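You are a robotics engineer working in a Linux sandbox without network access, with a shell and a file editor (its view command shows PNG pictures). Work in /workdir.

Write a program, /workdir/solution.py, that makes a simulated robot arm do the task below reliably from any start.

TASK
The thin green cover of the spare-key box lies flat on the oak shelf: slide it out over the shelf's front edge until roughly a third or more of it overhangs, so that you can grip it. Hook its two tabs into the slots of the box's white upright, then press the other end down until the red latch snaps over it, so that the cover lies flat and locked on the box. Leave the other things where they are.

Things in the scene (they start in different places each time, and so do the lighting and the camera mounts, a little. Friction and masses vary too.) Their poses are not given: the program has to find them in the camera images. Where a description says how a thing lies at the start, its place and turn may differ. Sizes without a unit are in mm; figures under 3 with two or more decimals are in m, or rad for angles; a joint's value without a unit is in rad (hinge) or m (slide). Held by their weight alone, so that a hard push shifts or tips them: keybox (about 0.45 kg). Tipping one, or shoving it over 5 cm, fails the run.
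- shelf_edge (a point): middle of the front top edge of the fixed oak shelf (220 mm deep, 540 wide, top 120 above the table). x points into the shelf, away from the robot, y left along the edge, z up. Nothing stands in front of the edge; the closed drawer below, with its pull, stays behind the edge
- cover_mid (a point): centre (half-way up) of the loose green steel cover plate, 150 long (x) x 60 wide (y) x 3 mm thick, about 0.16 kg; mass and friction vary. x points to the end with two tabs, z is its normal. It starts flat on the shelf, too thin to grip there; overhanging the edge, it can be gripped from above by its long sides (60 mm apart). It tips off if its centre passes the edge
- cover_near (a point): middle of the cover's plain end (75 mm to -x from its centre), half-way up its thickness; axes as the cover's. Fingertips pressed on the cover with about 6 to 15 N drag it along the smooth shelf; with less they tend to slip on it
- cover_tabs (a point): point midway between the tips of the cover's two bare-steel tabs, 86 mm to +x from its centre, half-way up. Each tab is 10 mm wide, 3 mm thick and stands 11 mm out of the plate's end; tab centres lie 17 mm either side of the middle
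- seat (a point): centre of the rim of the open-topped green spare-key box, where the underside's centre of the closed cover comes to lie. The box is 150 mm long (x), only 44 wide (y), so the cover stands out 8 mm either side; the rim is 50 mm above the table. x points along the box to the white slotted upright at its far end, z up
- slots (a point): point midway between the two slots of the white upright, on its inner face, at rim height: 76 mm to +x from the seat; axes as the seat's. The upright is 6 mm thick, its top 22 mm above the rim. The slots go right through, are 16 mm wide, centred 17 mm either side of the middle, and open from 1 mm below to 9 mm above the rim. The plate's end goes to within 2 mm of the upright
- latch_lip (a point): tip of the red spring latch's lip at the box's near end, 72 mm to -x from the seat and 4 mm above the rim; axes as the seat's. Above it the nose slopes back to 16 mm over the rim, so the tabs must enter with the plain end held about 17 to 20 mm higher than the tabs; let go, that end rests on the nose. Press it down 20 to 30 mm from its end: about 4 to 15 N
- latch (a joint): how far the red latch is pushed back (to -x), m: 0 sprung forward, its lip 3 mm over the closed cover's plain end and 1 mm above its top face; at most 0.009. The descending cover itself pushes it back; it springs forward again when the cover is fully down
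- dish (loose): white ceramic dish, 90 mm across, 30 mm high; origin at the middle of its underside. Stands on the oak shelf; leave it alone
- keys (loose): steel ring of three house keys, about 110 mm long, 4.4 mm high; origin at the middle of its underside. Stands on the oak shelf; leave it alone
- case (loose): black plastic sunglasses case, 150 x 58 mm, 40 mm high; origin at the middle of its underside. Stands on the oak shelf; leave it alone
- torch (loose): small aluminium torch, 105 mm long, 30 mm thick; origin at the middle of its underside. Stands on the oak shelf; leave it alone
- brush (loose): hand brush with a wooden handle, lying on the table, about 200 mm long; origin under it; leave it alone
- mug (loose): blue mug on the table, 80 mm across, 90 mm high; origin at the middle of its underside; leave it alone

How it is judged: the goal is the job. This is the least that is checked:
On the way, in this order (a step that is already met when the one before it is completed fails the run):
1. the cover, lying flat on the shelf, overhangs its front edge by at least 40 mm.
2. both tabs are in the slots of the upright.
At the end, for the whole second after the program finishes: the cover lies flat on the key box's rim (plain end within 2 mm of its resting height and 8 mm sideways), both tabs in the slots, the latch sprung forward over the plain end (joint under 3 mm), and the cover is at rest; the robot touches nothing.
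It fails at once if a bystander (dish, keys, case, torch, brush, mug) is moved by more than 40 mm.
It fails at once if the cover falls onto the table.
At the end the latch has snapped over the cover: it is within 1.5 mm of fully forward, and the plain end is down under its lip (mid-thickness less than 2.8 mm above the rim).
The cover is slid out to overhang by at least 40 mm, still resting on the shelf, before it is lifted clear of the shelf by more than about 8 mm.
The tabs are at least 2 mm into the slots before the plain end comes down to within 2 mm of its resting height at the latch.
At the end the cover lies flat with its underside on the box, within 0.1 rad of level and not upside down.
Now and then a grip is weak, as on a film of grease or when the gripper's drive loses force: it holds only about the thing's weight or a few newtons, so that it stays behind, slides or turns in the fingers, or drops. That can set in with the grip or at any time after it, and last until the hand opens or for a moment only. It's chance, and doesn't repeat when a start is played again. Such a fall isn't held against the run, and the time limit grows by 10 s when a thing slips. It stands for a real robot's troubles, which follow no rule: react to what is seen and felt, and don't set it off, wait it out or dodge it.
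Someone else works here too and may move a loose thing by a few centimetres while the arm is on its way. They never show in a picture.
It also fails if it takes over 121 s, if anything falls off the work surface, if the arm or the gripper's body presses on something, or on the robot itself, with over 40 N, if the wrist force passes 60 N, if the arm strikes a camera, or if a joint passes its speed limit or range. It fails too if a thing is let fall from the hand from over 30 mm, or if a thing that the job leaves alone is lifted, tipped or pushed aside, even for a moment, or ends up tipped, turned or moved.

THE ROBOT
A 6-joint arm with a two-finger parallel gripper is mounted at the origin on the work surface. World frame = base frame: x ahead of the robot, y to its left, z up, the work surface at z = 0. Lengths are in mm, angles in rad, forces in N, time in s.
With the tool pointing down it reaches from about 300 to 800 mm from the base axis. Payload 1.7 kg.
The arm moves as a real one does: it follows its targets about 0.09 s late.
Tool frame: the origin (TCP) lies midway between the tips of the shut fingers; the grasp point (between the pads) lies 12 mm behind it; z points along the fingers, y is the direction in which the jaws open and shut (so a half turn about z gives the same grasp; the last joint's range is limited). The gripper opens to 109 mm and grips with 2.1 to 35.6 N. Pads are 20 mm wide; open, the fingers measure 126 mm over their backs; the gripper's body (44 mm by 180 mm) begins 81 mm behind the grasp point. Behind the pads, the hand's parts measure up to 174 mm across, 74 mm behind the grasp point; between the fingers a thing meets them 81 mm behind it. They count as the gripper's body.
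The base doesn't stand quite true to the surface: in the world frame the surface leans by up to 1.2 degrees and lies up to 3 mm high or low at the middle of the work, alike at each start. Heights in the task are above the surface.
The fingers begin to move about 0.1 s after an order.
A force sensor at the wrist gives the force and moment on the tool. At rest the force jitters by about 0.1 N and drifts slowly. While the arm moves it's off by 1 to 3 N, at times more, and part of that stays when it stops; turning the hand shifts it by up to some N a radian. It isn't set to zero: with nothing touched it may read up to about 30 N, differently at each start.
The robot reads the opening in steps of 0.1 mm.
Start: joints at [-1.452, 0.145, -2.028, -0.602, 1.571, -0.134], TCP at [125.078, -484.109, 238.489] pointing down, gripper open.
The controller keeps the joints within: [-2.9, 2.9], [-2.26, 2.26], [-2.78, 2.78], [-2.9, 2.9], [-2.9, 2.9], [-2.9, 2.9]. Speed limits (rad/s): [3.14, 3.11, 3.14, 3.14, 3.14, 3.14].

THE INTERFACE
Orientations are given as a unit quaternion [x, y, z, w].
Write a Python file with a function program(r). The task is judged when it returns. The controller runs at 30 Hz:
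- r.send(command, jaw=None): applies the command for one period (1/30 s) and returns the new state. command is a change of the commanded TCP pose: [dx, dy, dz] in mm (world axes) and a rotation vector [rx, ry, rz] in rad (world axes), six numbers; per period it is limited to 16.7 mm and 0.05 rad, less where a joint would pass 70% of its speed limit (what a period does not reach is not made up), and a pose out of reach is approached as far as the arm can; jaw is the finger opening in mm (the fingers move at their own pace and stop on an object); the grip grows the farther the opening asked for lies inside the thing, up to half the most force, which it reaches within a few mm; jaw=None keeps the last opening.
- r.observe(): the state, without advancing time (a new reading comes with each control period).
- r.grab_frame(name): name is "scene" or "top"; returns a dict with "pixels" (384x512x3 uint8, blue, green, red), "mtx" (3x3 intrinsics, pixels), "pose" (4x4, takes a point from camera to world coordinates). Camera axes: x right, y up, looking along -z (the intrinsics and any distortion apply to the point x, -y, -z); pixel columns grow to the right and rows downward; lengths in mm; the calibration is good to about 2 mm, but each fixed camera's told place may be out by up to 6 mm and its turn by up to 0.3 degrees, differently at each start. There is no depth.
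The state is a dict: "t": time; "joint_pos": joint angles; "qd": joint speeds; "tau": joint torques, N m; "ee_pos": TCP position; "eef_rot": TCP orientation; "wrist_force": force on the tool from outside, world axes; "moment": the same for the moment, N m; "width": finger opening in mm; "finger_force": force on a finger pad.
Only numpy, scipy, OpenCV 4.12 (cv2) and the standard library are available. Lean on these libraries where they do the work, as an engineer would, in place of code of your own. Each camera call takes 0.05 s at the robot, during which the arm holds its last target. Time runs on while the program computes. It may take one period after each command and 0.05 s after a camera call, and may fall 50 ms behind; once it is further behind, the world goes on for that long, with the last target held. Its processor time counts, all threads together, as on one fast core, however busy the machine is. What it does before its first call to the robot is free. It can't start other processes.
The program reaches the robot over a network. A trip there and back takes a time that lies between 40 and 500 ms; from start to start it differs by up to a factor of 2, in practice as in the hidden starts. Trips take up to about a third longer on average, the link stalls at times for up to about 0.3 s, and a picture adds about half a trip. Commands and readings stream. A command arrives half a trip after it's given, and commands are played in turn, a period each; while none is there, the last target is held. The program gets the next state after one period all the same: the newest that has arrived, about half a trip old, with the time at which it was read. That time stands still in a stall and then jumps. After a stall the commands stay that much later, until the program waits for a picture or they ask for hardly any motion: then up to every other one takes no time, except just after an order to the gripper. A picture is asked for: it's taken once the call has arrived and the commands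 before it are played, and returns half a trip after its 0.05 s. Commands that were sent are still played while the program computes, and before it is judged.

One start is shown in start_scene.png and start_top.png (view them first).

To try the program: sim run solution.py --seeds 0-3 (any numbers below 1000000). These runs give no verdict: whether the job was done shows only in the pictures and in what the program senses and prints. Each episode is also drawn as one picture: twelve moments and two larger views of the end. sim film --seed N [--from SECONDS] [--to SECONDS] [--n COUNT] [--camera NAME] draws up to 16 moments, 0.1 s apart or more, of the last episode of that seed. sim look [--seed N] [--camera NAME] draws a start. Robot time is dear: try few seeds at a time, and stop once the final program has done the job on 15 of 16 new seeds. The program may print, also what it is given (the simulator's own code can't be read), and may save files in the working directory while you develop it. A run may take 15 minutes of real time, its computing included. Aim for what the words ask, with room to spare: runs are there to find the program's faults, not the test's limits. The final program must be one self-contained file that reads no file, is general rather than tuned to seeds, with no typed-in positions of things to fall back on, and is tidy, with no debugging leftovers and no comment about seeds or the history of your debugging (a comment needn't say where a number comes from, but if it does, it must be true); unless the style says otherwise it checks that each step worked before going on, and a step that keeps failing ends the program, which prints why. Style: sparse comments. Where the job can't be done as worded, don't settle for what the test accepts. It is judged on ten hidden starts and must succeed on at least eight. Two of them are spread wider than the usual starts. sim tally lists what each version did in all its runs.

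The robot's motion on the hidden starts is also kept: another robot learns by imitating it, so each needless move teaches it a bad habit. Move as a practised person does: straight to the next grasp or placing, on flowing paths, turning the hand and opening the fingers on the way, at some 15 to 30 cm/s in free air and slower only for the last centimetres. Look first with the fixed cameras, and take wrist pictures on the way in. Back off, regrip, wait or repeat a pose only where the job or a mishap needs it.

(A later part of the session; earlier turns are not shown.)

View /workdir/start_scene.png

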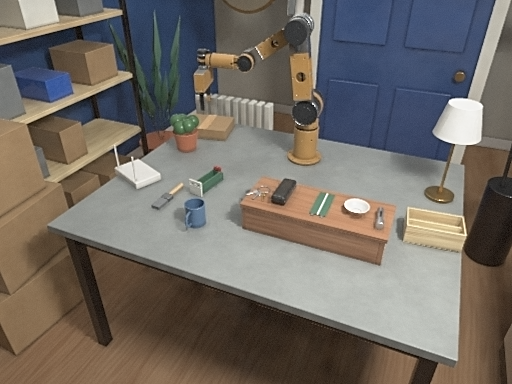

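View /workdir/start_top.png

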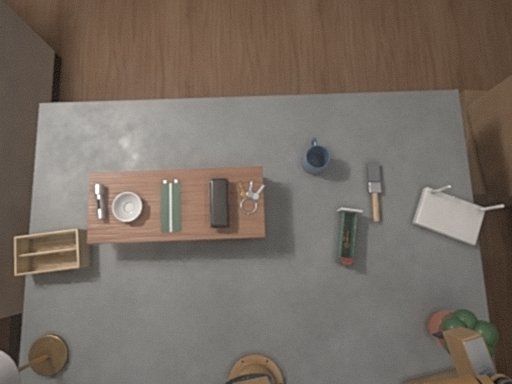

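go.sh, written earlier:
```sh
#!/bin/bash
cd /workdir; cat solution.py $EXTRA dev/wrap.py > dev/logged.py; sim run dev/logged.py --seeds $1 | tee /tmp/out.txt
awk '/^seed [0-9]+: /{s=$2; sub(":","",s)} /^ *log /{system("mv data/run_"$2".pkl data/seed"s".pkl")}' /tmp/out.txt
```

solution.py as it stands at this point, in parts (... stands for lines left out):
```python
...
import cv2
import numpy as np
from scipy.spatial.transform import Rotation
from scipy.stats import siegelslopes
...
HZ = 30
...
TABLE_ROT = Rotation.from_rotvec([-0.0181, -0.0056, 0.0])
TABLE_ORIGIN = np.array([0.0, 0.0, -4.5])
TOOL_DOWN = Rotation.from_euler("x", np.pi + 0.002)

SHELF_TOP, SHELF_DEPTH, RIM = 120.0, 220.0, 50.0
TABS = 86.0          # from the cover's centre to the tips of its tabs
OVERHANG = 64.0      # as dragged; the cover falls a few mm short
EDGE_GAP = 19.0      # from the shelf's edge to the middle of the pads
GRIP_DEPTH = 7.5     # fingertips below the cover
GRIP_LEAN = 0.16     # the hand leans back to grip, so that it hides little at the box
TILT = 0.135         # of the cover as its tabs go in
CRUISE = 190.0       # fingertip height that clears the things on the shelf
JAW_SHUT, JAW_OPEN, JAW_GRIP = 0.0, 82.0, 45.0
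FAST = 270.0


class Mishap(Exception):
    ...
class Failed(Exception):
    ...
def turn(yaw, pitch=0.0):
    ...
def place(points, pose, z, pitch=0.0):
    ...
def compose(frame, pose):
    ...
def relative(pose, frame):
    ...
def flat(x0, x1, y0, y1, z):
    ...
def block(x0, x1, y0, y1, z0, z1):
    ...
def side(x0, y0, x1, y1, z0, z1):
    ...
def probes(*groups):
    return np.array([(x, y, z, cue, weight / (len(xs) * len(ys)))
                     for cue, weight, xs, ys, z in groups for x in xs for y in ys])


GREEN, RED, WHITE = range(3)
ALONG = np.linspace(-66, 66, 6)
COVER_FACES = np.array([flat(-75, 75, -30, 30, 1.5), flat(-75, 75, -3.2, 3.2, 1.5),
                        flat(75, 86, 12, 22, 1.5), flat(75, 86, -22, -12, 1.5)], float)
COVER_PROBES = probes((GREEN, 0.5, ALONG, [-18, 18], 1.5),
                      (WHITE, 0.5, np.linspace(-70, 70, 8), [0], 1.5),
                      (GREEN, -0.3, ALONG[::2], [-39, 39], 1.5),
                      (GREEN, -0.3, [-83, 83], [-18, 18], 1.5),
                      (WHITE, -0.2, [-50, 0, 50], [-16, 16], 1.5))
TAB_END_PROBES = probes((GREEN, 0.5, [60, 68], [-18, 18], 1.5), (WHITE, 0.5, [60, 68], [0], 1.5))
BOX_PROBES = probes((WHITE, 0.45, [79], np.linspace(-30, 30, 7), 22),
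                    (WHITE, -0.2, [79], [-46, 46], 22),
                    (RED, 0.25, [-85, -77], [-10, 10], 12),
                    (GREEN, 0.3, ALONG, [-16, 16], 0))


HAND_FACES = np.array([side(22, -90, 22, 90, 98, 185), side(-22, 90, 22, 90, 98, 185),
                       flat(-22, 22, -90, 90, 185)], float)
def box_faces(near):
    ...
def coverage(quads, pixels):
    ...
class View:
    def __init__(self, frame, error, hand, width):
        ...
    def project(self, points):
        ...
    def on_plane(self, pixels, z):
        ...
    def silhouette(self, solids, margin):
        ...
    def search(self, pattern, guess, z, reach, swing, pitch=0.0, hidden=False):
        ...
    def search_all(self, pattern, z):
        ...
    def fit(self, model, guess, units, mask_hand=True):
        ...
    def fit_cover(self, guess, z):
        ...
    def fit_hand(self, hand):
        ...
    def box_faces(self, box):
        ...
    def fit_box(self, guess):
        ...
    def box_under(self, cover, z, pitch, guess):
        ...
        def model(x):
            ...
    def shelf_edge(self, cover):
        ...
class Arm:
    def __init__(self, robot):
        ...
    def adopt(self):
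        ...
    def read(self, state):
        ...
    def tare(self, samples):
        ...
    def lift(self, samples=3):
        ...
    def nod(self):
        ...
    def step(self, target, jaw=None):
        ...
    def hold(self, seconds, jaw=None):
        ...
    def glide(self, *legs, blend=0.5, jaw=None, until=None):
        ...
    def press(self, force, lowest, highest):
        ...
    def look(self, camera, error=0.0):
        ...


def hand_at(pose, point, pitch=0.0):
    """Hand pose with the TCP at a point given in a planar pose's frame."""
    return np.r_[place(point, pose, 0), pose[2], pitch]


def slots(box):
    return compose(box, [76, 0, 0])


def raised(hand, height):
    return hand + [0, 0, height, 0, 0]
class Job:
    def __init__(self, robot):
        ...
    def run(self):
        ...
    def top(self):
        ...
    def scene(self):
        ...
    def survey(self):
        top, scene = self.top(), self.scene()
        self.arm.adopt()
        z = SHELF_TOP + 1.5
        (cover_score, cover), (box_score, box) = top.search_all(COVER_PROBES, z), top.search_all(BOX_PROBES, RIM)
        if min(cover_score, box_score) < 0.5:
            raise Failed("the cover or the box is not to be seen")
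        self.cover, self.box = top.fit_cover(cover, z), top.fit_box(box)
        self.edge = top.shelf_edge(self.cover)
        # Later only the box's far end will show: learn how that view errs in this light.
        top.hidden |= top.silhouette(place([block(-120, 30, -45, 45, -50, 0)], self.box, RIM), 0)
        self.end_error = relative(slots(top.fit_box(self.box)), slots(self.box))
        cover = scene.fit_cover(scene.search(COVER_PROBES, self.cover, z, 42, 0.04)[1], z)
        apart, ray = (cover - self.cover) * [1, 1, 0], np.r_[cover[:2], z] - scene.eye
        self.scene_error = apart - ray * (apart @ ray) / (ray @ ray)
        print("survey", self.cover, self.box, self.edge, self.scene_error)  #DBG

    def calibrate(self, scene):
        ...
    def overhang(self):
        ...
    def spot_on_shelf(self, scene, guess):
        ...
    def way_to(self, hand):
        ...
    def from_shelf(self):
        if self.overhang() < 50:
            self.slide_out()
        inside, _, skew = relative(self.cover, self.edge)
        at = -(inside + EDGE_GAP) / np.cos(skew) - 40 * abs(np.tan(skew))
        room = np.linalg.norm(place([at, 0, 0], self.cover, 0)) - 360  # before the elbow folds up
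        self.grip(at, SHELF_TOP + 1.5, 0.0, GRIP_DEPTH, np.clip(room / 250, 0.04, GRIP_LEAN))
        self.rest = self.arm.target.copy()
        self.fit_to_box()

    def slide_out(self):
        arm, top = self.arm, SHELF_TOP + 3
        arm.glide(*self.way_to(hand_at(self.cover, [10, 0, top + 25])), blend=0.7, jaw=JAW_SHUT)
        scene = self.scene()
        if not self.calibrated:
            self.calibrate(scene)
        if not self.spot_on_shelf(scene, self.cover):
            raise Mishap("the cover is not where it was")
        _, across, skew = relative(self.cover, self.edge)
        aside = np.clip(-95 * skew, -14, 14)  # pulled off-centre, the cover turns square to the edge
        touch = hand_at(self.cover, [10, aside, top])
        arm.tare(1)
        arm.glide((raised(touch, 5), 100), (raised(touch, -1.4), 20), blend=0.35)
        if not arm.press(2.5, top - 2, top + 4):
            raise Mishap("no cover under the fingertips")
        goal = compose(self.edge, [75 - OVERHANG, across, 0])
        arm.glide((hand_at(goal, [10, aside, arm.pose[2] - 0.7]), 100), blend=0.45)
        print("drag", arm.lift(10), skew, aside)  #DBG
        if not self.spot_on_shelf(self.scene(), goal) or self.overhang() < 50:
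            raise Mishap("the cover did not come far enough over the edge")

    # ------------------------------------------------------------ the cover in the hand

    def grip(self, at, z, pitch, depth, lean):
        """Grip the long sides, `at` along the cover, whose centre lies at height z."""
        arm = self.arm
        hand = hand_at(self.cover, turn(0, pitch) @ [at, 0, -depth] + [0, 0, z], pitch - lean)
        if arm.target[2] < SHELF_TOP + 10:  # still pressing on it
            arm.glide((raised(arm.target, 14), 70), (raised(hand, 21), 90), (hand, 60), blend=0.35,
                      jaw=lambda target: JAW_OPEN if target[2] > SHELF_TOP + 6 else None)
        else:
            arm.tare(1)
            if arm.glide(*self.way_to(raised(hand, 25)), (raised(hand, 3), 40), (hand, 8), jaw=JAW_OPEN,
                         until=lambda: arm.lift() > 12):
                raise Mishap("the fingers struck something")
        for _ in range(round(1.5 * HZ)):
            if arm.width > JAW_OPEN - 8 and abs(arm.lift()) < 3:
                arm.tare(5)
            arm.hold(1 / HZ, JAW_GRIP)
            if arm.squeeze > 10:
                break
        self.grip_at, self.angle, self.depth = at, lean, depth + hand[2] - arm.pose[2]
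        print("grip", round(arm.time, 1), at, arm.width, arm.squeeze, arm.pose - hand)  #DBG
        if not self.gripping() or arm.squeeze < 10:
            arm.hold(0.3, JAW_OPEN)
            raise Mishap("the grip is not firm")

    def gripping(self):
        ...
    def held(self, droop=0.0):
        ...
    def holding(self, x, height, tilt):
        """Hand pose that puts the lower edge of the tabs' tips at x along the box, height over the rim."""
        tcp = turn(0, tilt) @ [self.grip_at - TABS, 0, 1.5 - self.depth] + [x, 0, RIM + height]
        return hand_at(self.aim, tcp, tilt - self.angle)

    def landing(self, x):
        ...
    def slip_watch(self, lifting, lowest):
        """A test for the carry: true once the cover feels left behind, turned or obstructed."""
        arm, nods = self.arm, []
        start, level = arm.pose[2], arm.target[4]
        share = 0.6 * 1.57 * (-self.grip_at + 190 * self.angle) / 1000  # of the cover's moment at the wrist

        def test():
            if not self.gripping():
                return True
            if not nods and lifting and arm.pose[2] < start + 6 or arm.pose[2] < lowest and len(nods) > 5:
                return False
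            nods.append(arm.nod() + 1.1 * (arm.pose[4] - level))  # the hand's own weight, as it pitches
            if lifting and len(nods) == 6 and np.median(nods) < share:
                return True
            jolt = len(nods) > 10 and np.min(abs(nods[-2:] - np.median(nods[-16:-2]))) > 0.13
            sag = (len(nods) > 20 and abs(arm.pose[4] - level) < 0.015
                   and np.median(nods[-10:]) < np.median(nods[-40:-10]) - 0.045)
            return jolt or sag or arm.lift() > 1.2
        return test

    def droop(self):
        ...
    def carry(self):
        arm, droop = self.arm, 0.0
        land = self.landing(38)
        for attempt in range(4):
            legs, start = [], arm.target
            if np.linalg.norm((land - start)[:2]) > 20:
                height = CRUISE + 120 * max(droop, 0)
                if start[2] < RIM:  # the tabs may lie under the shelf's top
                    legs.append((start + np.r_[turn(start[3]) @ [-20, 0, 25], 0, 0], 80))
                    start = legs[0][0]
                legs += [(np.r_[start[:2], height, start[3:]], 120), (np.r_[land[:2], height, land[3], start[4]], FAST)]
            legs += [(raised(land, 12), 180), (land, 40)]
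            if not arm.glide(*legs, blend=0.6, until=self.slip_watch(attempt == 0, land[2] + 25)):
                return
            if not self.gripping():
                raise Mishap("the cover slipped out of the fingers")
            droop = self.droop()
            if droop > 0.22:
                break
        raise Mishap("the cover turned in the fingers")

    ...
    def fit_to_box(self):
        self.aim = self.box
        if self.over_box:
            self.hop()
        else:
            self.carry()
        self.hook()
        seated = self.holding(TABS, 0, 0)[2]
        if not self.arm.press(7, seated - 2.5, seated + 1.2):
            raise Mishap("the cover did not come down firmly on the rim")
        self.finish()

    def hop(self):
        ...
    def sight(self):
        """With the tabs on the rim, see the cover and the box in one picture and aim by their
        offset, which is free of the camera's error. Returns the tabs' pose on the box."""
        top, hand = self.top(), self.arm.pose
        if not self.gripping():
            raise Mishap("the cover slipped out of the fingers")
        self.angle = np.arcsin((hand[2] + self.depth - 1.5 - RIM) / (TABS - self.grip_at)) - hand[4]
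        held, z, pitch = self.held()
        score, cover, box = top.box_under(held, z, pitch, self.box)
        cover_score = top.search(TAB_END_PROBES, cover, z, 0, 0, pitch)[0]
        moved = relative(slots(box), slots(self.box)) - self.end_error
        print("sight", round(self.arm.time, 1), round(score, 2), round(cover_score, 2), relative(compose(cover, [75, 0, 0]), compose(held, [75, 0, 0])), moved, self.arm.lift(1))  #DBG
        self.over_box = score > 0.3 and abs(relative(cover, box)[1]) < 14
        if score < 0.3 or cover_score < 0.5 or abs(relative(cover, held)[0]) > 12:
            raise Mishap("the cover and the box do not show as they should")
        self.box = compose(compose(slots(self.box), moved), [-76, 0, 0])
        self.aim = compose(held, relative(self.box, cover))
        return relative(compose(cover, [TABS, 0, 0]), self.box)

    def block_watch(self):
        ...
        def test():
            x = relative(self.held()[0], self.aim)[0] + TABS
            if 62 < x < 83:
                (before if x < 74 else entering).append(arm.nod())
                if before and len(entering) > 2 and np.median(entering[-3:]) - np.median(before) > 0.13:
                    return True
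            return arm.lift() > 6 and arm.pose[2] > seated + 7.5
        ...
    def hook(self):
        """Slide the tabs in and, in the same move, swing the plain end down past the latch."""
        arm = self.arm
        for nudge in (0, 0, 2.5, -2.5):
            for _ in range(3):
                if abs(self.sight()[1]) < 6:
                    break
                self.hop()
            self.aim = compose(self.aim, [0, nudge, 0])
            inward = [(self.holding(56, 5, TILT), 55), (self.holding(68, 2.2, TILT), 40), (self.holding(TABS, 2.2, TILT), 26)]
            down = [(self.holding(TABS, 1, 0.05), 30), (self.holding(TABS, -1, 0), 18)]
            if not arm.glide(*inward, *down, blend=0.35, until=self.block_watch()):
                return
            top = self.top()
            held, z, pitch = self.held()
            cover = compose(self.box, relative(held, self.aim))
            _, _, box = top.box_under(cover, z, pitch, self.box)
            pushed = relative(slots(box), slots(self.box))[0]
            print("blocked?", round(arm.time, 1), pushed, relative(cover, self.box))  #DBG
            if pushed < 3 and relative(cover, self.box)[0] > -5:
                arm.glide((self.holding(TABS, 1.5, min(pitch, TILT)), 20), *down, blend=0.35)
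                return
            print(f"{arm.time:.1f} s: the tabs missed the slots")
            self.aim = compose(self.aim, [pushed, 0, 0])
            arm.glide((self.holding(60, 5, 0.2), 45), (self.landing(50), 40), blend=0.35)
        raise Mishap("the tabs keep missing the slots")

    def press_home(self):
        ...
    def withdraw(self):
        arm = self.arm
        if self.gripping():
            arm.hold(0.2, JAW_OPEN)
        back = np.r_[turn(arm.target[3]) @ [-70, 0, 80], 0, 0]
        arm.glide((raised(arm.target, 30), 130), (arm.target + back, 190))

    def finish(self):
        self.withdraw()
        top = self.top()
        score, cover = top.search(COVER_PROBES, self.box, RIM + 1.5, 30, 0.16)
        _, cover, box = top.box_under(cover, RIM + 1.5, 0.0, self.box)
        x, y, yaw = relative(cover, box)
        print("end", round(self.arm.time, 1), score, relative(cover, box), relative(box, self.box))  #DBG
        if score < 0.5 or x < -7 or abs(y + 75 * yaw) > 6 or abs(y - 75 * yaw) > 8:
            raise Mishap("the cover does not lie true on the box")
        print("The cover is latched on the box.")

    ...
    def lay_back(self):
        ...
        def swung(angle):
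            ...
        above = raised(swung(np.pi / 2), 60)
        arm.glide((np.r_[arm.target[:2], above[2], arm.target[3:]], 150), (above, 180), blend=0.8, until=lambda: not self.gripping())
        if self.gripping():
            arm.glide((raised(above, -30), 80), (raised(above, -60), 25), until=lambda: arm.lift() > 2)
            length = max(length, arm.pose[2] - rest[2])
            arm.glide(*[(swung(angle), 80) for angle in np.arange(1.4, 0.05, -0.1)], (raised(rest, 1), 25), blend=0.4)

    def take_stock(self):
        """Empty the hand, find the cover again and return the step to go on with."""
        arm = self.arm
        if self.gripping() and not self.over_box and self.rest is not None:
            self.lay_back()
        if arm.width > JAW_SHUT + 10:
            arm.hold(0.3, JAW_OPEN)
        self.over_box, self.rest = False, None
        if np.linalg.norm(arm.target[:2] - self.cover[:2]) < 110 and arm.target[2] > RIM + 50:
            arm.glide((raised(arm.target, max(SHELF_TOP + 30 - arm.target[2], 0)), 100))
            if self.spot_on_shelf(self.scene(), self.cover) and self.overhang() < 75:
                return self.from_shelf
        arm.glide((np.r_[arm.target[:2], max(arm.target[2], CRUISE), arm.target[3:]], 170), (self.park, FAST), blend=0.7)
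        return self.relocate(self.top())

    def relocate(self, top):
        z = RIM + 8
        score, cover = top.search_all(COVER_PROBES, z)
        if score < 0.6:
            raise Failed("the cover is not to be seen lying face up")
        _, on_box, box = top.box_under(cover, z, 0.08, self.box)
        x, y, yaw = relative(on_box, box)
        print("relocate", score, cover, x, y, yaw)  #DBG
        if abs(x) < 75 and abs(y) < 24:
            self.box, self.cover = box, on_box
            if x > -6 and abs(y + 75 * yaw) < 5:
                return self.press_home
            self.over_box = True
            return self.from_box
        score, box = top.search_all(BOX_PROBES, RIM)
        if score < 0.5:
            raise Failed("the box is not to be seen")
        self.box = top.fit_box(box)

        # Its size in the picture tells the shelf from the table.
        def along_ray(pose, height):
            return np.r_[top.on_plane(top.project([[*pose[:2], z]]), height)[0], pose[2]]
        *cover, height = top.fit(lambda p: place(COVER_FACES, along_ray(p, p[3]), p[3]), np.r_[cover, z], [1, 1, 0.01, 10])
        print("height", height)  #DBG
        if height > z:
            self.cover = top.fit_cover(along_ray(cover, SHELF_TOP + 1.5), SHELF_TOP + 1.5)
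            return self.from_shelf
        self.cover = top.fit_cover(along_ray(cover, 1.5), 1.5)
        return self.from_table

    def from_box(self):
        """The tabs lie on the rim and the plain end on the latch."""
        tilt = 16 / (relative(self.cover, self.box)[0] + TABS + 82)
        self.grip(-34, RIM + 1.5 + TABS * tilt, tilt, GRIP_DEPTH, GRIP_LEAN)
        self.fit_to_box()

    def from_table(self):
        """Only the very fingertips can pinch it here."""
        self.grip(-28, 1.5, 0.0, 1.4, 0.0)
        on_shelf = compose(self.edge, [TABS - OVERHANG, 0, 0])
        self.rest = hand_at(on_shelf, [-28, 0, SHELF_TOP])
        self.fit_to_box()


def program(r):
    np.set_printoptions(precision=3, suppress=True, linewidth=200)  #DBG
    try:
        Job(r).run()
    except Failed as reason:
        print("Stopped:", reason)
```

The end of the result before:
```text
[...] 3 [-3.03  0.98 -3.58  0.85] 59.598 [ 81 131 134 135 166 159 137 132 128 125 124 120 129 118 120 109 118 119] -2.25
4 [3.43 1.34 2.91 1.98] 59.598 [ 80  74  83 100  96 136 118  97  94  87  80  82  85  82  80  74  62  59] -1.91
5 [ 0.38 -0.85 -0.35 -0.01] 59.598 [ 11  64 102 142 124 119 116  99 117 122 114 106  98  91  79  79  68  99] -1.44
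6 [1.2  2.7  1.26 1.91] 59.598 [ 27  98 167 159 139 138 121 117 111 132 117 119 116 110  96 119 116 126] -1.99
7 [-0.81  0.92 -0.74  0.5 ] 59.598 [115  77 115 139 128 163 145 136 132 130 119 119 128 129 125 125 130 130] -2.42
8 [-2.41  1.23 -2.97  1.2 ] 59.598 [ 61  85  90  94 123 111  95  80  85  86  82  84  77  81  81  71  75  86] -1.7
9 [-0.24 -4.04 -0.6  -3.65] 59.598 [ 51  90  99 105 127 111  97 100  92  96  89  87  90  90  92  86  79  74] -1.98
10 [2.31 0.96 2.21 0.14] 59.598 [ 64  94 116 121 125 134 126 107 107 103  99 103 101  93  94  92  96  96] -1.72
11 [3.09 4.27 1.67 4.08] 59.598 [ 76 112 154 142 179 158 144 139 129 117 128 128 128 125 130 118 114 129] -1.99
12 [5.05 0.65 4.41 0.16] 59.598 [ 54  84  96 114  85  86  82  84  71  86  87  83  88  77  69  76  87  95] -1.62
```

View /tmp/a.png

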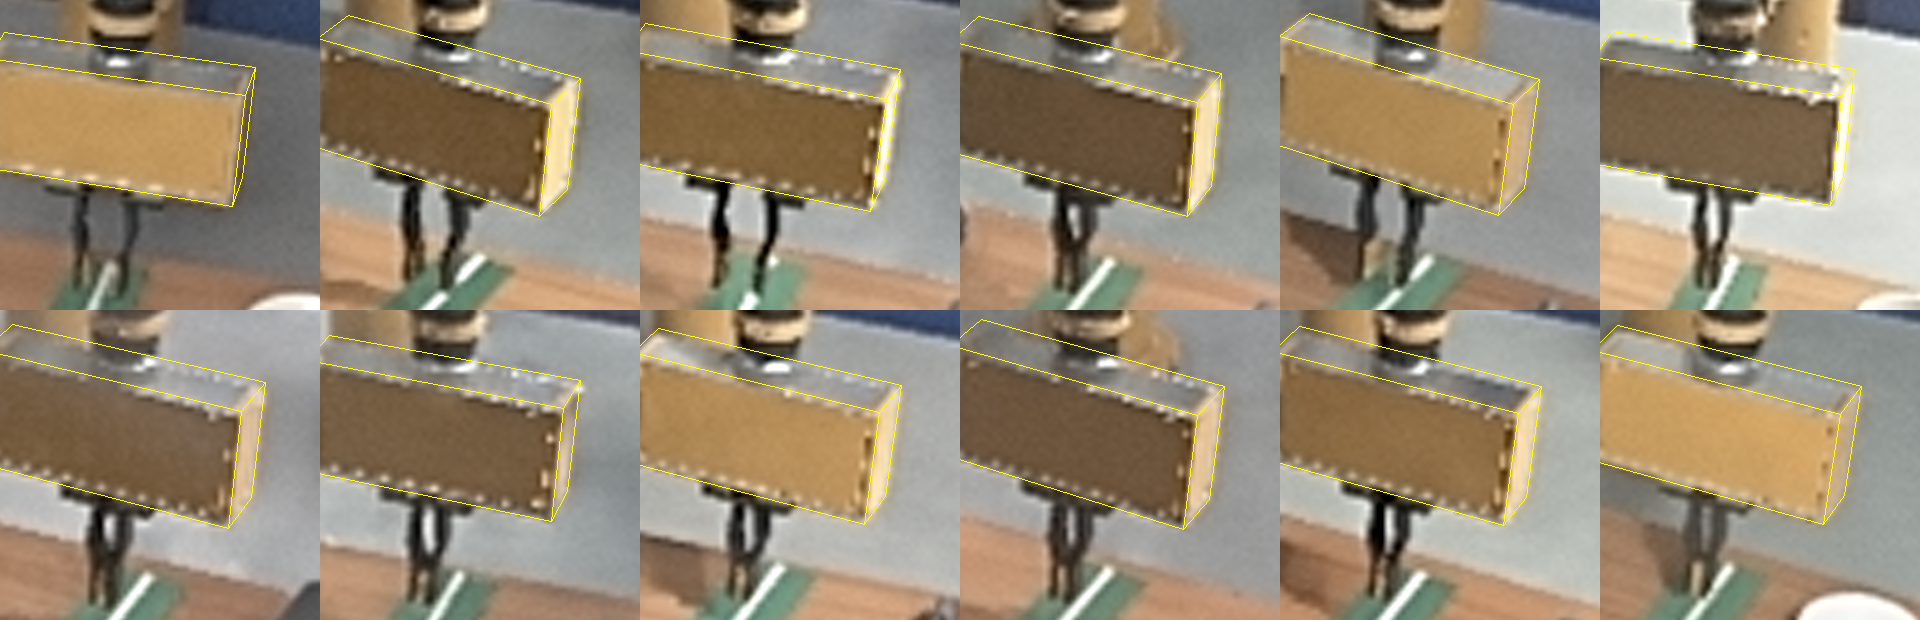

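```bash
cd /workdir; python3 - <<'E'
s=open('solution.py').read()
def rep(a,b,n=1):
    global s
    assert s.count(a)==n,(a,s.count(a)); s=s.replace(a,b)
rep("return hand_at(self.aim, tcp, tilt - self.angle)","return hand_at(compose(self.aim, [x, 0, -self.twist]), tcp, tilt - self.angle)")
rep("1.5 - self.depth] + [x, 0, RIM + height]","1.5 - self.depth] + [0, 0, RIM + height]")
rep("        self.aim = self.box\n        if self.over_box","        self.aim, self.twist = self.box, 0.0\n        if self.over_box")
rep("        self.aim = compose(held, relative(self.box, cover))\n        return relative(compose(cover, [TABS, 0, 0]), self.box)","""        seen = tabs(cover)
        self.aim = self.box - (seen - tabs(held)) * [1, 1, 0]
        self.twist = 0.8 * (cover[2] - held[2])
        return relative(seen, self.box)""")
rep("def slots(box):","def tabs(cover):\n    return compose(cover, [TABS, 0, 0])\n\n\ndef slots(box):")
rep("x = relative(self.held()[0], self.aim)[0] + TABS","x = relative(tabs(self.held()[0]), self.aim)[0]")
rep("cover = compose(self.box, relative(held, self.aim))","cover = compose(tabs(held) + self.box - self.aim + [0, 0, self.twist], [-TABS, 0, 0])")
rep("        share = 0.6 * 1.57 * (-self.grip_at + 190 * self.angle) / 1000  # of the cover's moment at the wrist\n",
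    "        moment = 1.57 * (190 * self.angle - self.grip_at) / 1000  # of the cover's weight, at the wrist\n")
rep("            if not self.gripping():\n                return True","            if not self.gripping() or arm.squeeze < 10:\n                return True")
rep("""            if lifting and len(nods) == 6 and np.median(nods) < share:
                return True
""","""            if lifting and len(nods) == 5 and np.median(nods) < 0.8 * moment:
                return True
            if lifting and 5 < len(nods) < 12 and np.median(nods[-3:]) < 0.62 * moment:
                return True
""")
rep("            if droop > 0.22:","            if droop > 0.22 or arm.squeeze < 10:")
rep("turn(arm.target[3]) @ [-70, 0, 80]","turn(arm.target[3]) @ [-90, 0, 70]")
rep("        if score < 0.5 or x < -7 or","""        u, v = top.project(place([-75, 0, 0], box, RIM)).astype(int)
        short = x < -7 and not top.hidden[v, u]
        if score < 0.5 or short or""")
open('solution.py','w').write(s)
E
mk(){ sed "s/TRIG/$2/; s/DUR/$3/; s/WJ/$4/" dev/weak_t.py > dev/weak_$1.py; }
mk A "True" 9999 59.95; mk B "x['t']>st['t0']+2 and x['ee_pos'][1]<-200" 9999 59.95;  mk C "x['ee_pos'][2]<75" 9999 59.95
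EXTRA=dev/weak_A.py dev/go.sh 12;EXTRA=dev/weak_B.py dev/go.sh 10;EXTRA=dev/weak_C.py dev/go.sh 7
```

```text
seed 12: ran (68.68 s, 0.67 s of it while the program computed)
  peaks (forces smoothed over 0.04 s; joint_speed as a share of its limit): {'wrist_N': 16.21, 'joint_speed': 0.38}
  printed:
    log 71133504
    survey [557.599 203.016  -0.053] [ 537.411 -311.176   -0.264] [449.988 211.779  -0.067] [ 3.485 -1.814 -4.196]
    calib [-3.339  4.232  0.   ]
    shelf look 5.8 0.86 [-0.043 -0.361  0.008] -32.91711375675182
    drag 13.814602809180755 0.02178219746026075 -2.0693087587247714
    shelf look 9.2 0.73 [ 3.185 -1.791 -0.006] 60.81465659608402
    grip 11.2 -33.43886256032136 59.976 17.7 [-0.167 -0.216 -0.252  0.     0.001]
    WEAK 11.225 [433.083 207.172 107.944]
    droop 13.1 0.0 0.06782103870452072
    13.1 s: the cover turned in the fingers
    shelf look 22.2 0.17 [0. 0. 0.] 60.81465659608402
    relocate 0.9451191027648747 [350.   200.    -0.04] -314.32484180767295 450.35800062355776 0.22197261135299934
    height -33.6104357262478
    grip 32.5 -28 59.85 17.7 [ 0.069 -0.063  0.073 -0.    -0.   ]
    33.5 s: the cover slipped out of the fingers
    relocate 0.9479185811554391 [350.   200.    -0.04] -315.2796521308247 449.6585757487426 0.23079958903996872
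    height -34.37691958604438
    grip 44.7 -28 59.094 17.7 [ 0.061 -0.038  0.07  -0.    -0.   ]
    droop 46.5 -0.1 0.8862476292192392
    sight 51.6 0.5 0.31 [-5.226  4.803 -0.013] [-0.001 -0.936  0.009] -0.29155013320114254
    51.6 s: the cover and the box do not show as they should
    relocate 0.8902183827323218 [ 493.   -300.     -0.24] -49.6263400188364 4.577764707738653 0.005106977595090739
    grip 59.9 -34 59.598 17.7 [ 0.077 -0.043  0.075  0.    -0.   ]
    sight 61.7 0.48 1.0 [-0.177  1.415  0.017] [ 0.263  2.022 -0.006] -0.8702450114395743
    end 67.1 0.9398365699375668 [4.931 2.215 0.004] [-0.162 -1.298 -0.031]
    The cover is latched on the box.
seed 12 drawn, picture: /workdir/pics/film_37_12.png
1 run
seed 10: ran (48.38 s, 0.35 s of it while the program computed)
  peaks (forces smoothed over 0.04 s; joint_speed as a share of its limit): {'wrist_N': 16.52, 'joint_speed': 0.36}
  printed:
    log 62393737
    survey [616.124 181.16   -0.12 ] [ 470.803 -299.382    0.075] [518.438 182.391  -0.072] [ 0.304  7.351 -3.34 ]
    calib [-2.559  1.545  0.   ]
    shelf look 5.4 0.88 [-0.137 -0.09   0.   ] -22.37853981613594
    drag 13.069673240371003 -0.04746030745649596 4.508729208367116
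    shelf look 8.7 0.76 [ 3.04   0.009 -0.005] 60.9601650717537
    grip 10.6 -33.255836328619424 59.976 17.7 [-0.41   0.384 -0.454  0.001  0.001]
    WEAK 13.3917 [ 414.095 -202.66   194.218]
    droop 14.7 0.35 0.16489922838906446
    14.7 s: the cover turned in the fingers
    shelf look 26.6 0.07 [0. 0. 0.] 60.9601650717537
    relocate 0.9282495288023105 [ 278.   -284.     -0.08] -192.78643766366037 32.02508113896897 -0.16298216946156835
    height 11.551949385006441
    grip 35.9 -28 59.22 17.7 [ 0.124 -0.063  0.079  0.    -0.   ]
    droop 37.4 0.1 0.7462979288150866
    droop 40.4 0.05000000000000002 0.8592736947039763
    sight 42.2 0.52 0.99 [-0.626  0.33  -0.017] [-0.136 -0.484  0.   ] -1.080075601740976
    end 46.9 0.9366421244417629 [ 5.103  1.073 -0.005] [ 0.068 -1.204 -0.003]
    The cover is latched on the box.
seed 10 drawn, picture: /workdir/pics/film_38_10.png
1 run
seed 7: ran (33.93 s, 0.33 s of it while the program computed)
  peaks (forces smoothed over 0.04 s; joint_speed as a share of its limit): {'wrist_N': 16.77, 'joint_speed': 0.28}
  printed:
    log 66544392
    survey [588.174 213.525  -0.118] [ 561.466 -290.742    0.069] [483.521 211.439  -0.053] [-4.905  7.573  4.365]
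    calib [-1.271 -1.21  -0.   ]
    shelf look 5.5 0.93 [ 0.194 -0.126 -0.001] -29.584404358395247
    drag 13.331665387944675 -0.06650937513336978 6.318390637670129
    shelf look 9.1 0.8 [ 1.112 -0.458 -0.013] 62.88835793365578
    grip 11.1 -31.646430183428446 59.598 17.7 [-0.336  0.244 -0.301  0.001  0.   ]
    sight 15.8 0.47 1.0 [2.102 0.956 0.005] [ 0.076 -1.257 -0.002] -0.5500425558166249
    WEAK 15.875 [ 484.783 -293.726   71.274]
    19.2 s: the cover did not come down firmly on the rim
    relocate 0.9186544759315438 [ 562.   -291.      0.12] -2.7135997805161147 1.5916981714589706 0.0022759165393269887
    end 32.4 0.9353015194336574 [ 4.926  0.991 -0.007] [ 1.189 -0.617  0.002]
    The cover is latched on the box.
seed 7 drawn, picture: /workdir/pics/film_39_7.png
1 run
```

```bash
cd /workdir; sim film --seed 12 --from 11.5 --to 13 --n 12; cd dev; python3 show.py 12 29 48
```

View /tmp/a.png

View /tmp/p.png

```bash
cd /workdir; ls -t pics | head -3; python3 -c "
import cv2,glob,os
p=max(glob.glob('pics/part*'),key=os.path.getmtime); cv2.imwrite('/tmp/c.png',cv2.imread(p))"
```

View /tmp/c.png

```text
picture: /workdir/pics/part_1_12.png
```

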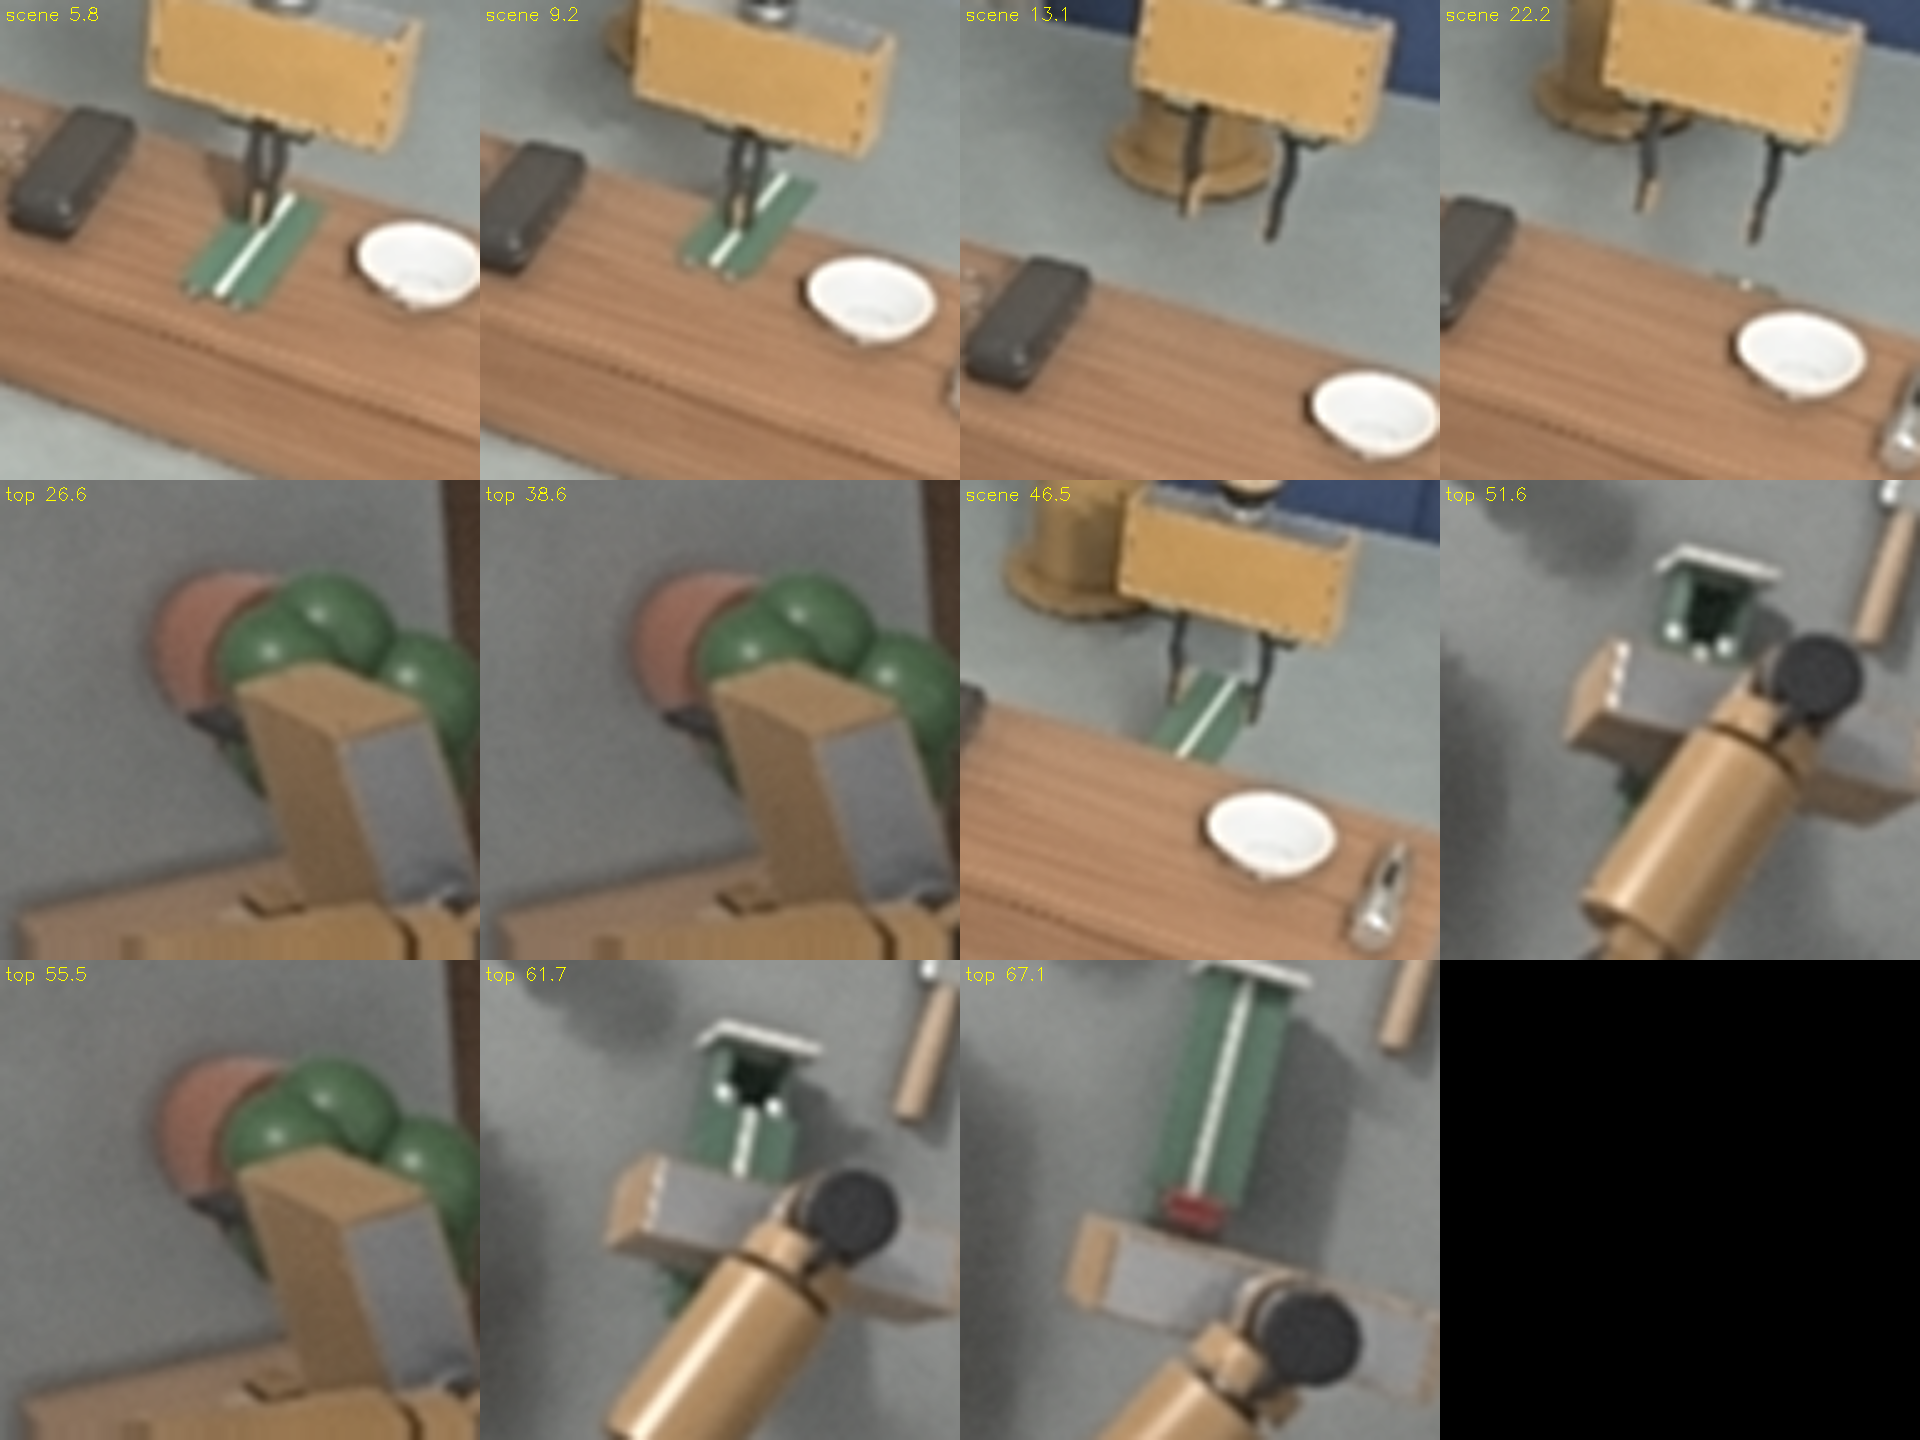

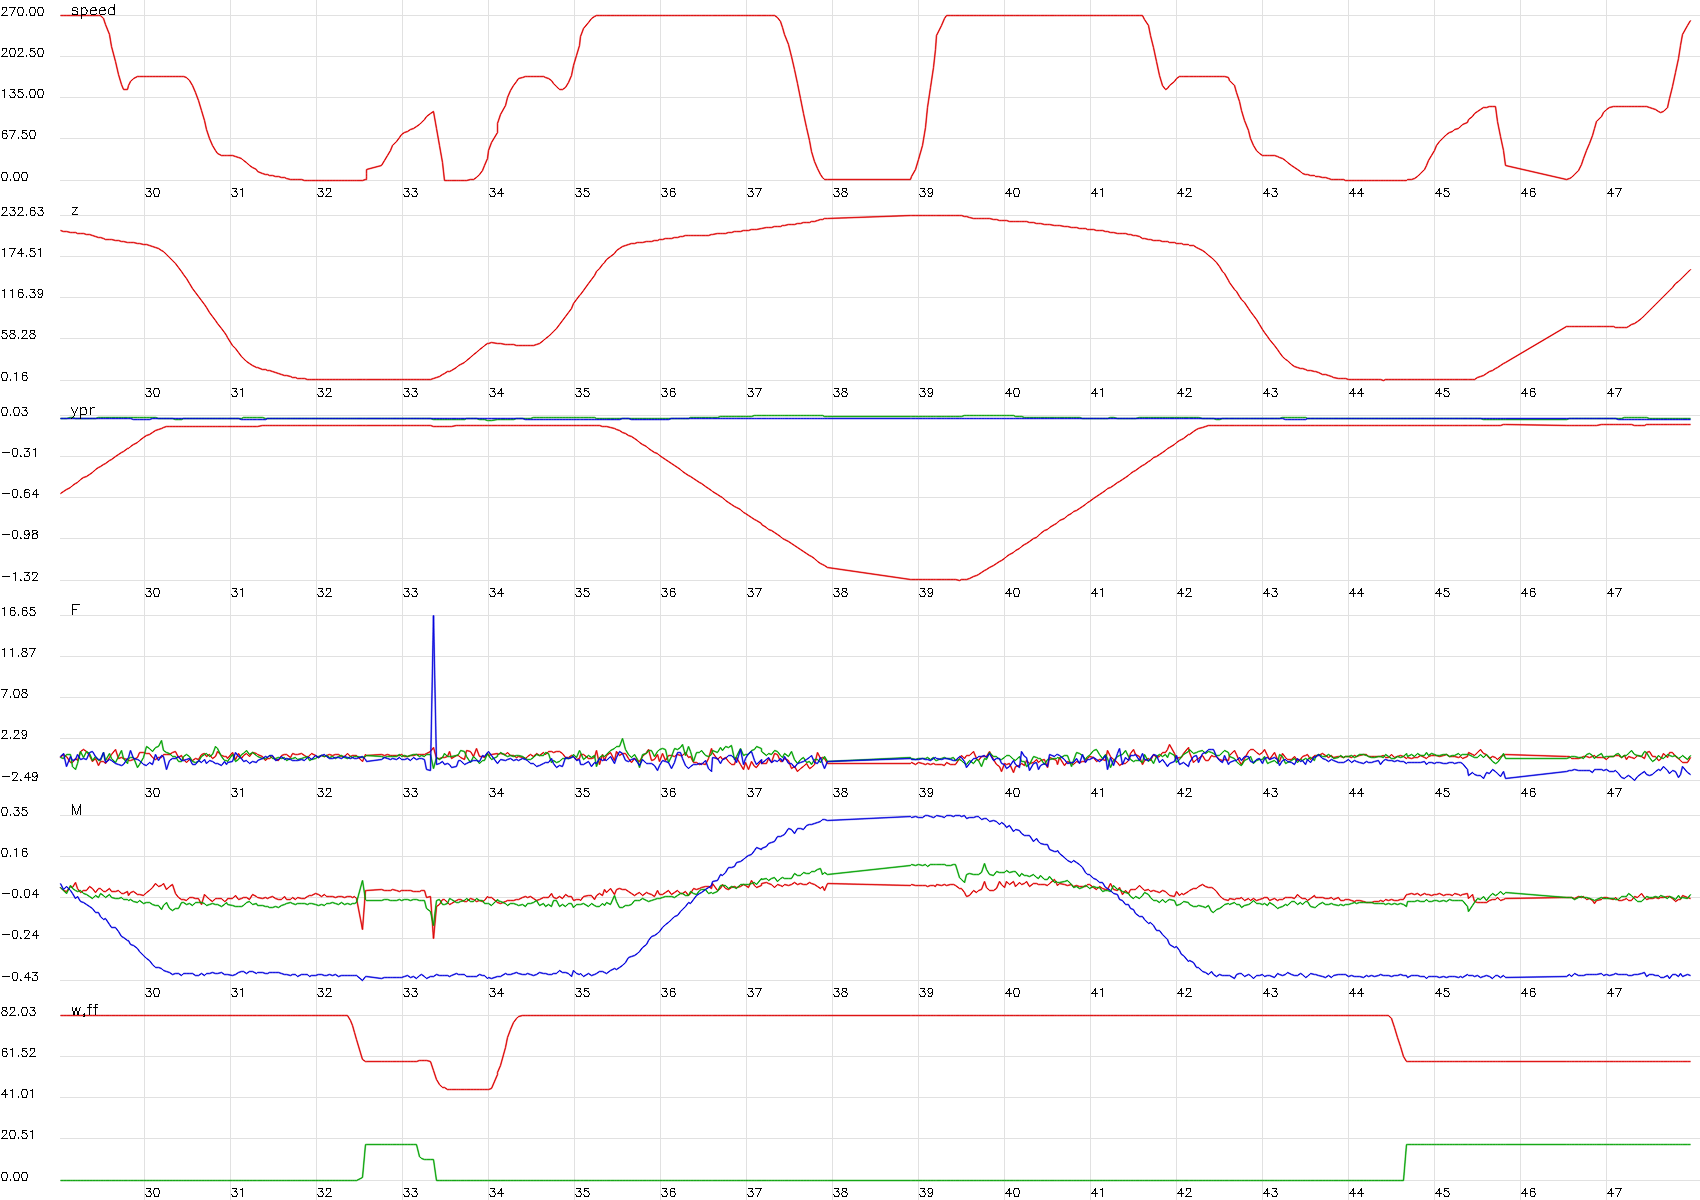

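```text
part_1_12.png
film_39_7.png
film_38_10.png
```

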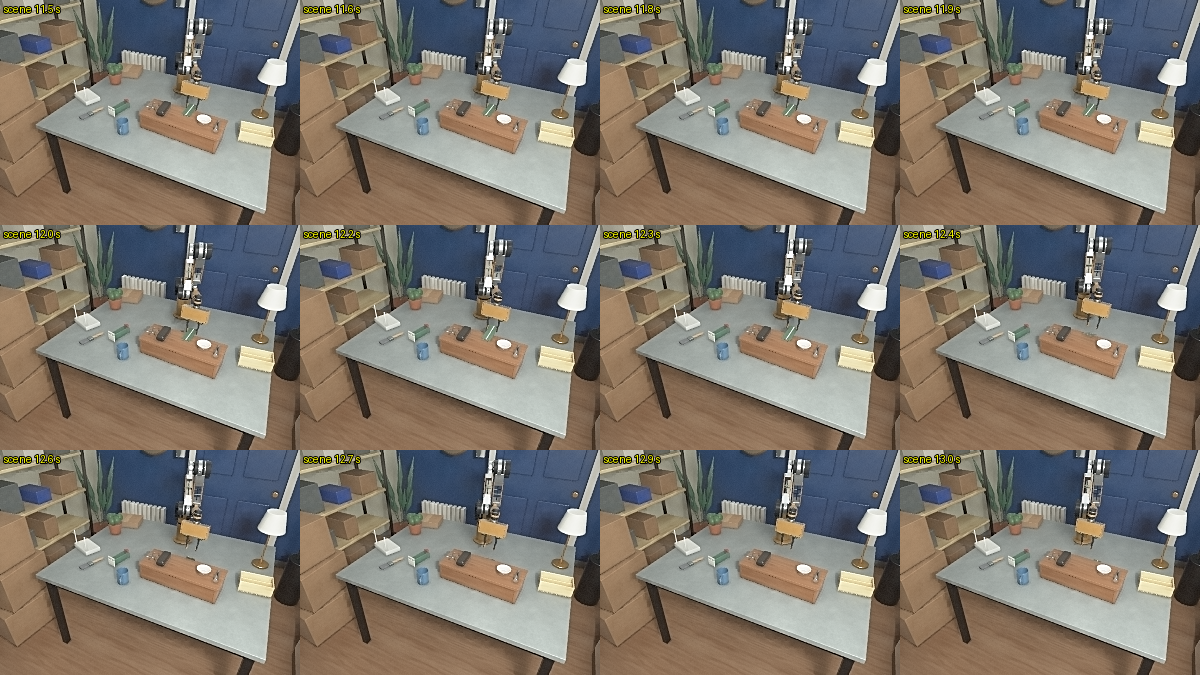

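```bash
cd /workdir; python3 - <<'E'
s=open('solution.py').read()
def rep(a,b,n=1):
    global s
    assert s.count(a)==n,(a,s.count(a)); s=s.replace(a,b)
rep("GRIP_LEAN = 0.16     # the hand leans back to grip, so that it hides little at the box\n","")
rep("        self.edge = top.shelf_edge(self.cover)\n","        self.edge, self.eye = top.shelf_edge(self.cover), top.eye\n")
rep('''        room = np.linalg.norm(place([at, 0, 0], self.cover, 0)) - 360  # before the elbow folds up
        self.grip(at, SHELF_TOP + 1.5, 0.0, GRIP_DEPTH, np.clip(room / 250, 0.04, GRIP_LEAN))
        self.rest = self.arm.target.copy()
''','''        self.grip(at, SHELF_TOP + 1.5, 0.0, GRIP_DEPTH, self.lean(at))
        self.rest = self.arm.target.copy()
''')
rep('''    def grip(self, at''','''    def lean(self, at):
        """How far the hand leans back to grip: enough for the top camera to see the tabs past it
        at the box, but not so far that the elbow folds up."""
        parallax = -0.2 * (relative([*self.eye[:2], 0], self.box)[0] + 80)
        wanted = np.clip(0.225 + (parallax + at - 13) / 185, 0.15, 0.26)
        room = np.linalg.norm(place([at, 0, 0], self.cover, 0)[:2]) - 355
        return np.clip(room / 250, 0.04, wanted)

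    def grip(self, at''')
rep("if arm.width > JAW_OPEN - 8 and abs(arm.lift()) < 3:","if arm.width > JAW_OPEN - 8:")
rep("arm.pose[2] - 0.7])","min(arm.pose[2], top) - 0.7])")
rep("[60, 68], [-18, 18], 1.5), (WHITE, 0.5, [60, 68]","[63, 70], [-18, 18], 1.5), (WHITE, 0.5, [63, 70]")
rep('''                if start[2] < RIM:  # the tabs may lie under the shelf's top
                    legs.append((start + np.r_[turn(start[3]) @ [-20, 0, 25], 0, 0], 80))
                    start = legs[0][0]
                legs += [''','''                legs = [''')
a=s.index("    def take_stock");b=s.index("def program")
s=s[:a]+'''    def take_stock(self):
        """Empty the hand, find the cover again and return the step to go on with."""
        arm, resume = self.arm, None
        if self.gripping() and not self.over_box and self.rest is not None:
            self.lay_back()
        if arm.width > JAW_SHUT + 10:
            arm.hold(0.3, JAW_OPEN)
        if self.over_box:
            if arm.target[2] < RIM + 40:
                self.withdraw()
            resume = self.relocate(self.top())
        elif np.linalg.norm(arm.target[:2] - self.cover[:2]) < 110 and arm.target[2] > RIM + 50:
            resume = self.from_shelf if self.back_on_shelf() else None
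        if not resume:
            arm.glide((np.r_[arm.target[:2], max(arm.target[2], CRUISE), arm.target[3:]], 170), (self.park, FAST), blend=0.7)
            resume = self.relocate(self.top())
        if not resume:
            raise Failed("the cover, face up, or the box is not to be seen")
        self.over_box, self.rest = resume in (self.from_box, self.press_home), None
        return resume

    def back_on_shelf(self):
        arm = self.arm
        arm.glide((raised(arm.target, max(SHELF_TOP + 30 - arm.target[2], 0)), 100))
        return self.spot_on_shelf(self.scene(), self.cover) and self.overhang() < 75

    def relocate(self, top):
        z = RIM + 8
        score, cover = top.search_all(COVER_PROBES, z)
        if score < 0.65:
            return None
        score, on_box, box = top.box_under(cover, z, 0.08, self.box)
        x, y, yaw = relative(on_box, box)
        print("relocate", score, cover, x, y, yaw)  #DBG
        if score > 0.3 and abs(x) < 75 and abs(y) < 24:
            self.box, self.cover = box, on_box
            return self.press_home if x > -6 and abs(y + 75 * yaw) < 6 else self.from_box
        score, box = top.search_all(BOX_PROBES, RIM)
        if score < 0.5:
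            return None
        self.box = top.fit_box(box)

        # Its size in the picture tells the shelf from the table.
        def along_ray(pose, height):
            return np.r_[top.on_plane(top.project([[*pose[:2], z]]), height)[0], pose[2]]
        *cover, height = top.fit(lambda p: place(COVER_FACES, along_ray(p, p[3]), p[3]), np.r_[cover, z], [1, 1, 0.01, 10])
        print("height", height)  #DBG
        on_shelf = height > z and relative(along_ray(cover, SHELF_TOP), self.edge)[0] > 0
        height = SHELF_TOP + 1.5 if on_shelf else 1.5
        self.cover = top.fit_cover(along_ray(cover, height), height)
        return self.from_shelf if on_shelf else self.from_table

    def from_box(self):
        """The tabs lie on the rim and the plain end on the latch."""
        tilt = 16 / (relative(self.cover, self.box)[0] + TABS + 82)
        self.grip(-36, RIM + 1.5 + TABS * tilt, tilt, GRIP_DEPTH, self.lean(-36))
        self.fit_to_box()

    def from_table(self):
        """Only the very fingertips can pinch it here, so take it back to the shelf for a proper grip."""
        arm, at = self.arm, -6.0
        self.grip(at, 1.5, 0.0, 1.5, 0.0)
        clear = arm.target + np.r_[turn(arm.target[3]) @ [-20, 0, 20], 0, 0]  # the tabs may lie under the shelf's top
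        ledge = compose(self.edge, [20, 0, 0])
        down = hand_at(ledge, [at, 0, SHELF_TOP + 1])
        high = CRUISE - 15
        if arm.glide((clear, 50), (np.r_[clear[:2], high, clear[3:]], 150), (np.r_[down[:2], high, down[3:]], 200),
                     (raised(down, 8), 120), (down, 20), blend=0.8, until=lambda: not self.gripping()):
            raise Mishap("the cover slipped out of the fingertips")
        arm.hold(0.3, JAW_OPEN)
        self.cover = ledge
        if not self.back_on_shelf():
            raise Mishap("the cover did not stay on the shelf")
        self.from_shelf()


'''+s[b:]
open('solution.py','w').write(s)
E
mk(){ sed "s/TRIG/$2/; s/DUR/$3/; s/WJ/$4/" dev/weak_t.py > dev/weak_$1.py; }
mk A "True" 9999 59.85; mk B "x['t']>st['t0']+2 and x['ee_pos'][1]<-200" 9999 59.8; 
cat > dev/shift.py <<'E'

_s=Job.survey
def survey(self):
    _s(self); self.cover=self.cover+[22,-20,0.1]
Job.survey=survey
E
EXTRA="dev/shift.py dev/weak_A.py" dev/go.sh 6;EXTRA=dev/weak_B.py dev/go.sh 7
```

```text
seed 6: ran (28.03 s, 0.21 s of it while the program computed)
  peaks (forces smoothed over 0.04 s; joint_speed as a share of its limit): {'wrist_N': 16.15, 'joint_speed': 0.31}
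  printed:
    log 63824010
    survey [522.179 116.759   0.082] [ 440.063 -339.773   -0.149] [421.199 131.954  -0.025] [ 3.194 -2.199 -3.591]
    calib [-4.84  -0.781  0.   ]
    shelf look 5.0 0.94 [-18.982  23.707  -0.101] -25.361416972811057
    drag 13.605516644334855 0.10604290874284608 -10.074076330570378
    shelf look 8.1 0.84 [ 4.156 -1.004 -0.004] 59.844436637268444
    grip 10.1 -34.312250910606146 59.598 17.7 [-0.096  0.31   0.505  0.001 -0.001]
    WEAK 10.0917 [405.814 121.859 110.092]
    droop 11.7 0.6000000000000001 0.959042929438874
    11.7 s: the cover turned in the fingers
    shelf look 15.2 0.92 [-1.302  0.842  0.012] 61.143583469705504
    grip 17.4 -33.179218108111726 59.598 17.7 [ 0.042 -0.037  0.079  0.    -0.   ]
    sight 21.8 0.51 0.92 [-0.076  0.647 -0.005] [-0.086 -0.352  0.006] -0.004023052711799924
    end 26.5 0.8859103977369766 [8.339 0.733 0.004] [ 0.3   -1.096  0.001]
    The cover is latched on the box.
seed 6 drawn, picture: /workdir/pics/film_40_6.png
1 run
seed 7: ran (29.97 s, 0.29 s of it while the program computed)
  peaks (forces smoothed over 0.04 s; joint_speed as a share of its limit): {'wrist_N': 16.85, 'joint_speed': 0.26}
  printed:
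    log 66544392
    survey [588.174 213.525  -0.118] [ 561.466 -290.742    0.069] [483.521 211.439  -0.053] [-4.905  7.573  4.365]
    calib [-1.254 -1.167  0.   ]
    shelf look 5.5 0.92 [ 0.158 -0.138 -0.001] -29.54765990755108
    drag 13.291900295981758 -0.06627300022222944 6.295935021111797
    shelf look 9.0 0.84 [ 1.175 -0.451 -0.013] 62.825040050395025
    grip 10.9 -31.696589538066206 59.976 17.7 [-0.398  0.234 -0.421  0.001  0.001]
    WEAK 14.0833 [ 480.184 -208.679  194.876]
    sight 15.7 0.47 0.99 [2.045 1.994 0.021] [ 0.103 -1.477 -0.001] -1.182135567351135
    19.1 s: the cover did not come down firmly on the rim
    relocate 0.6188024367604937 [ 566.   -288.      0.04] 3.6861054669067226 2.5159963222953796 -0.02781314059685968
    end 28.4 0.9379118397211035 [3.778 0.438 0.004] [ 0.857 -0.291 -0.008]
    The cover is latched on the box.
seed 7 drawn, picture: /workdir/pics/film_41_7.png
1 run
```

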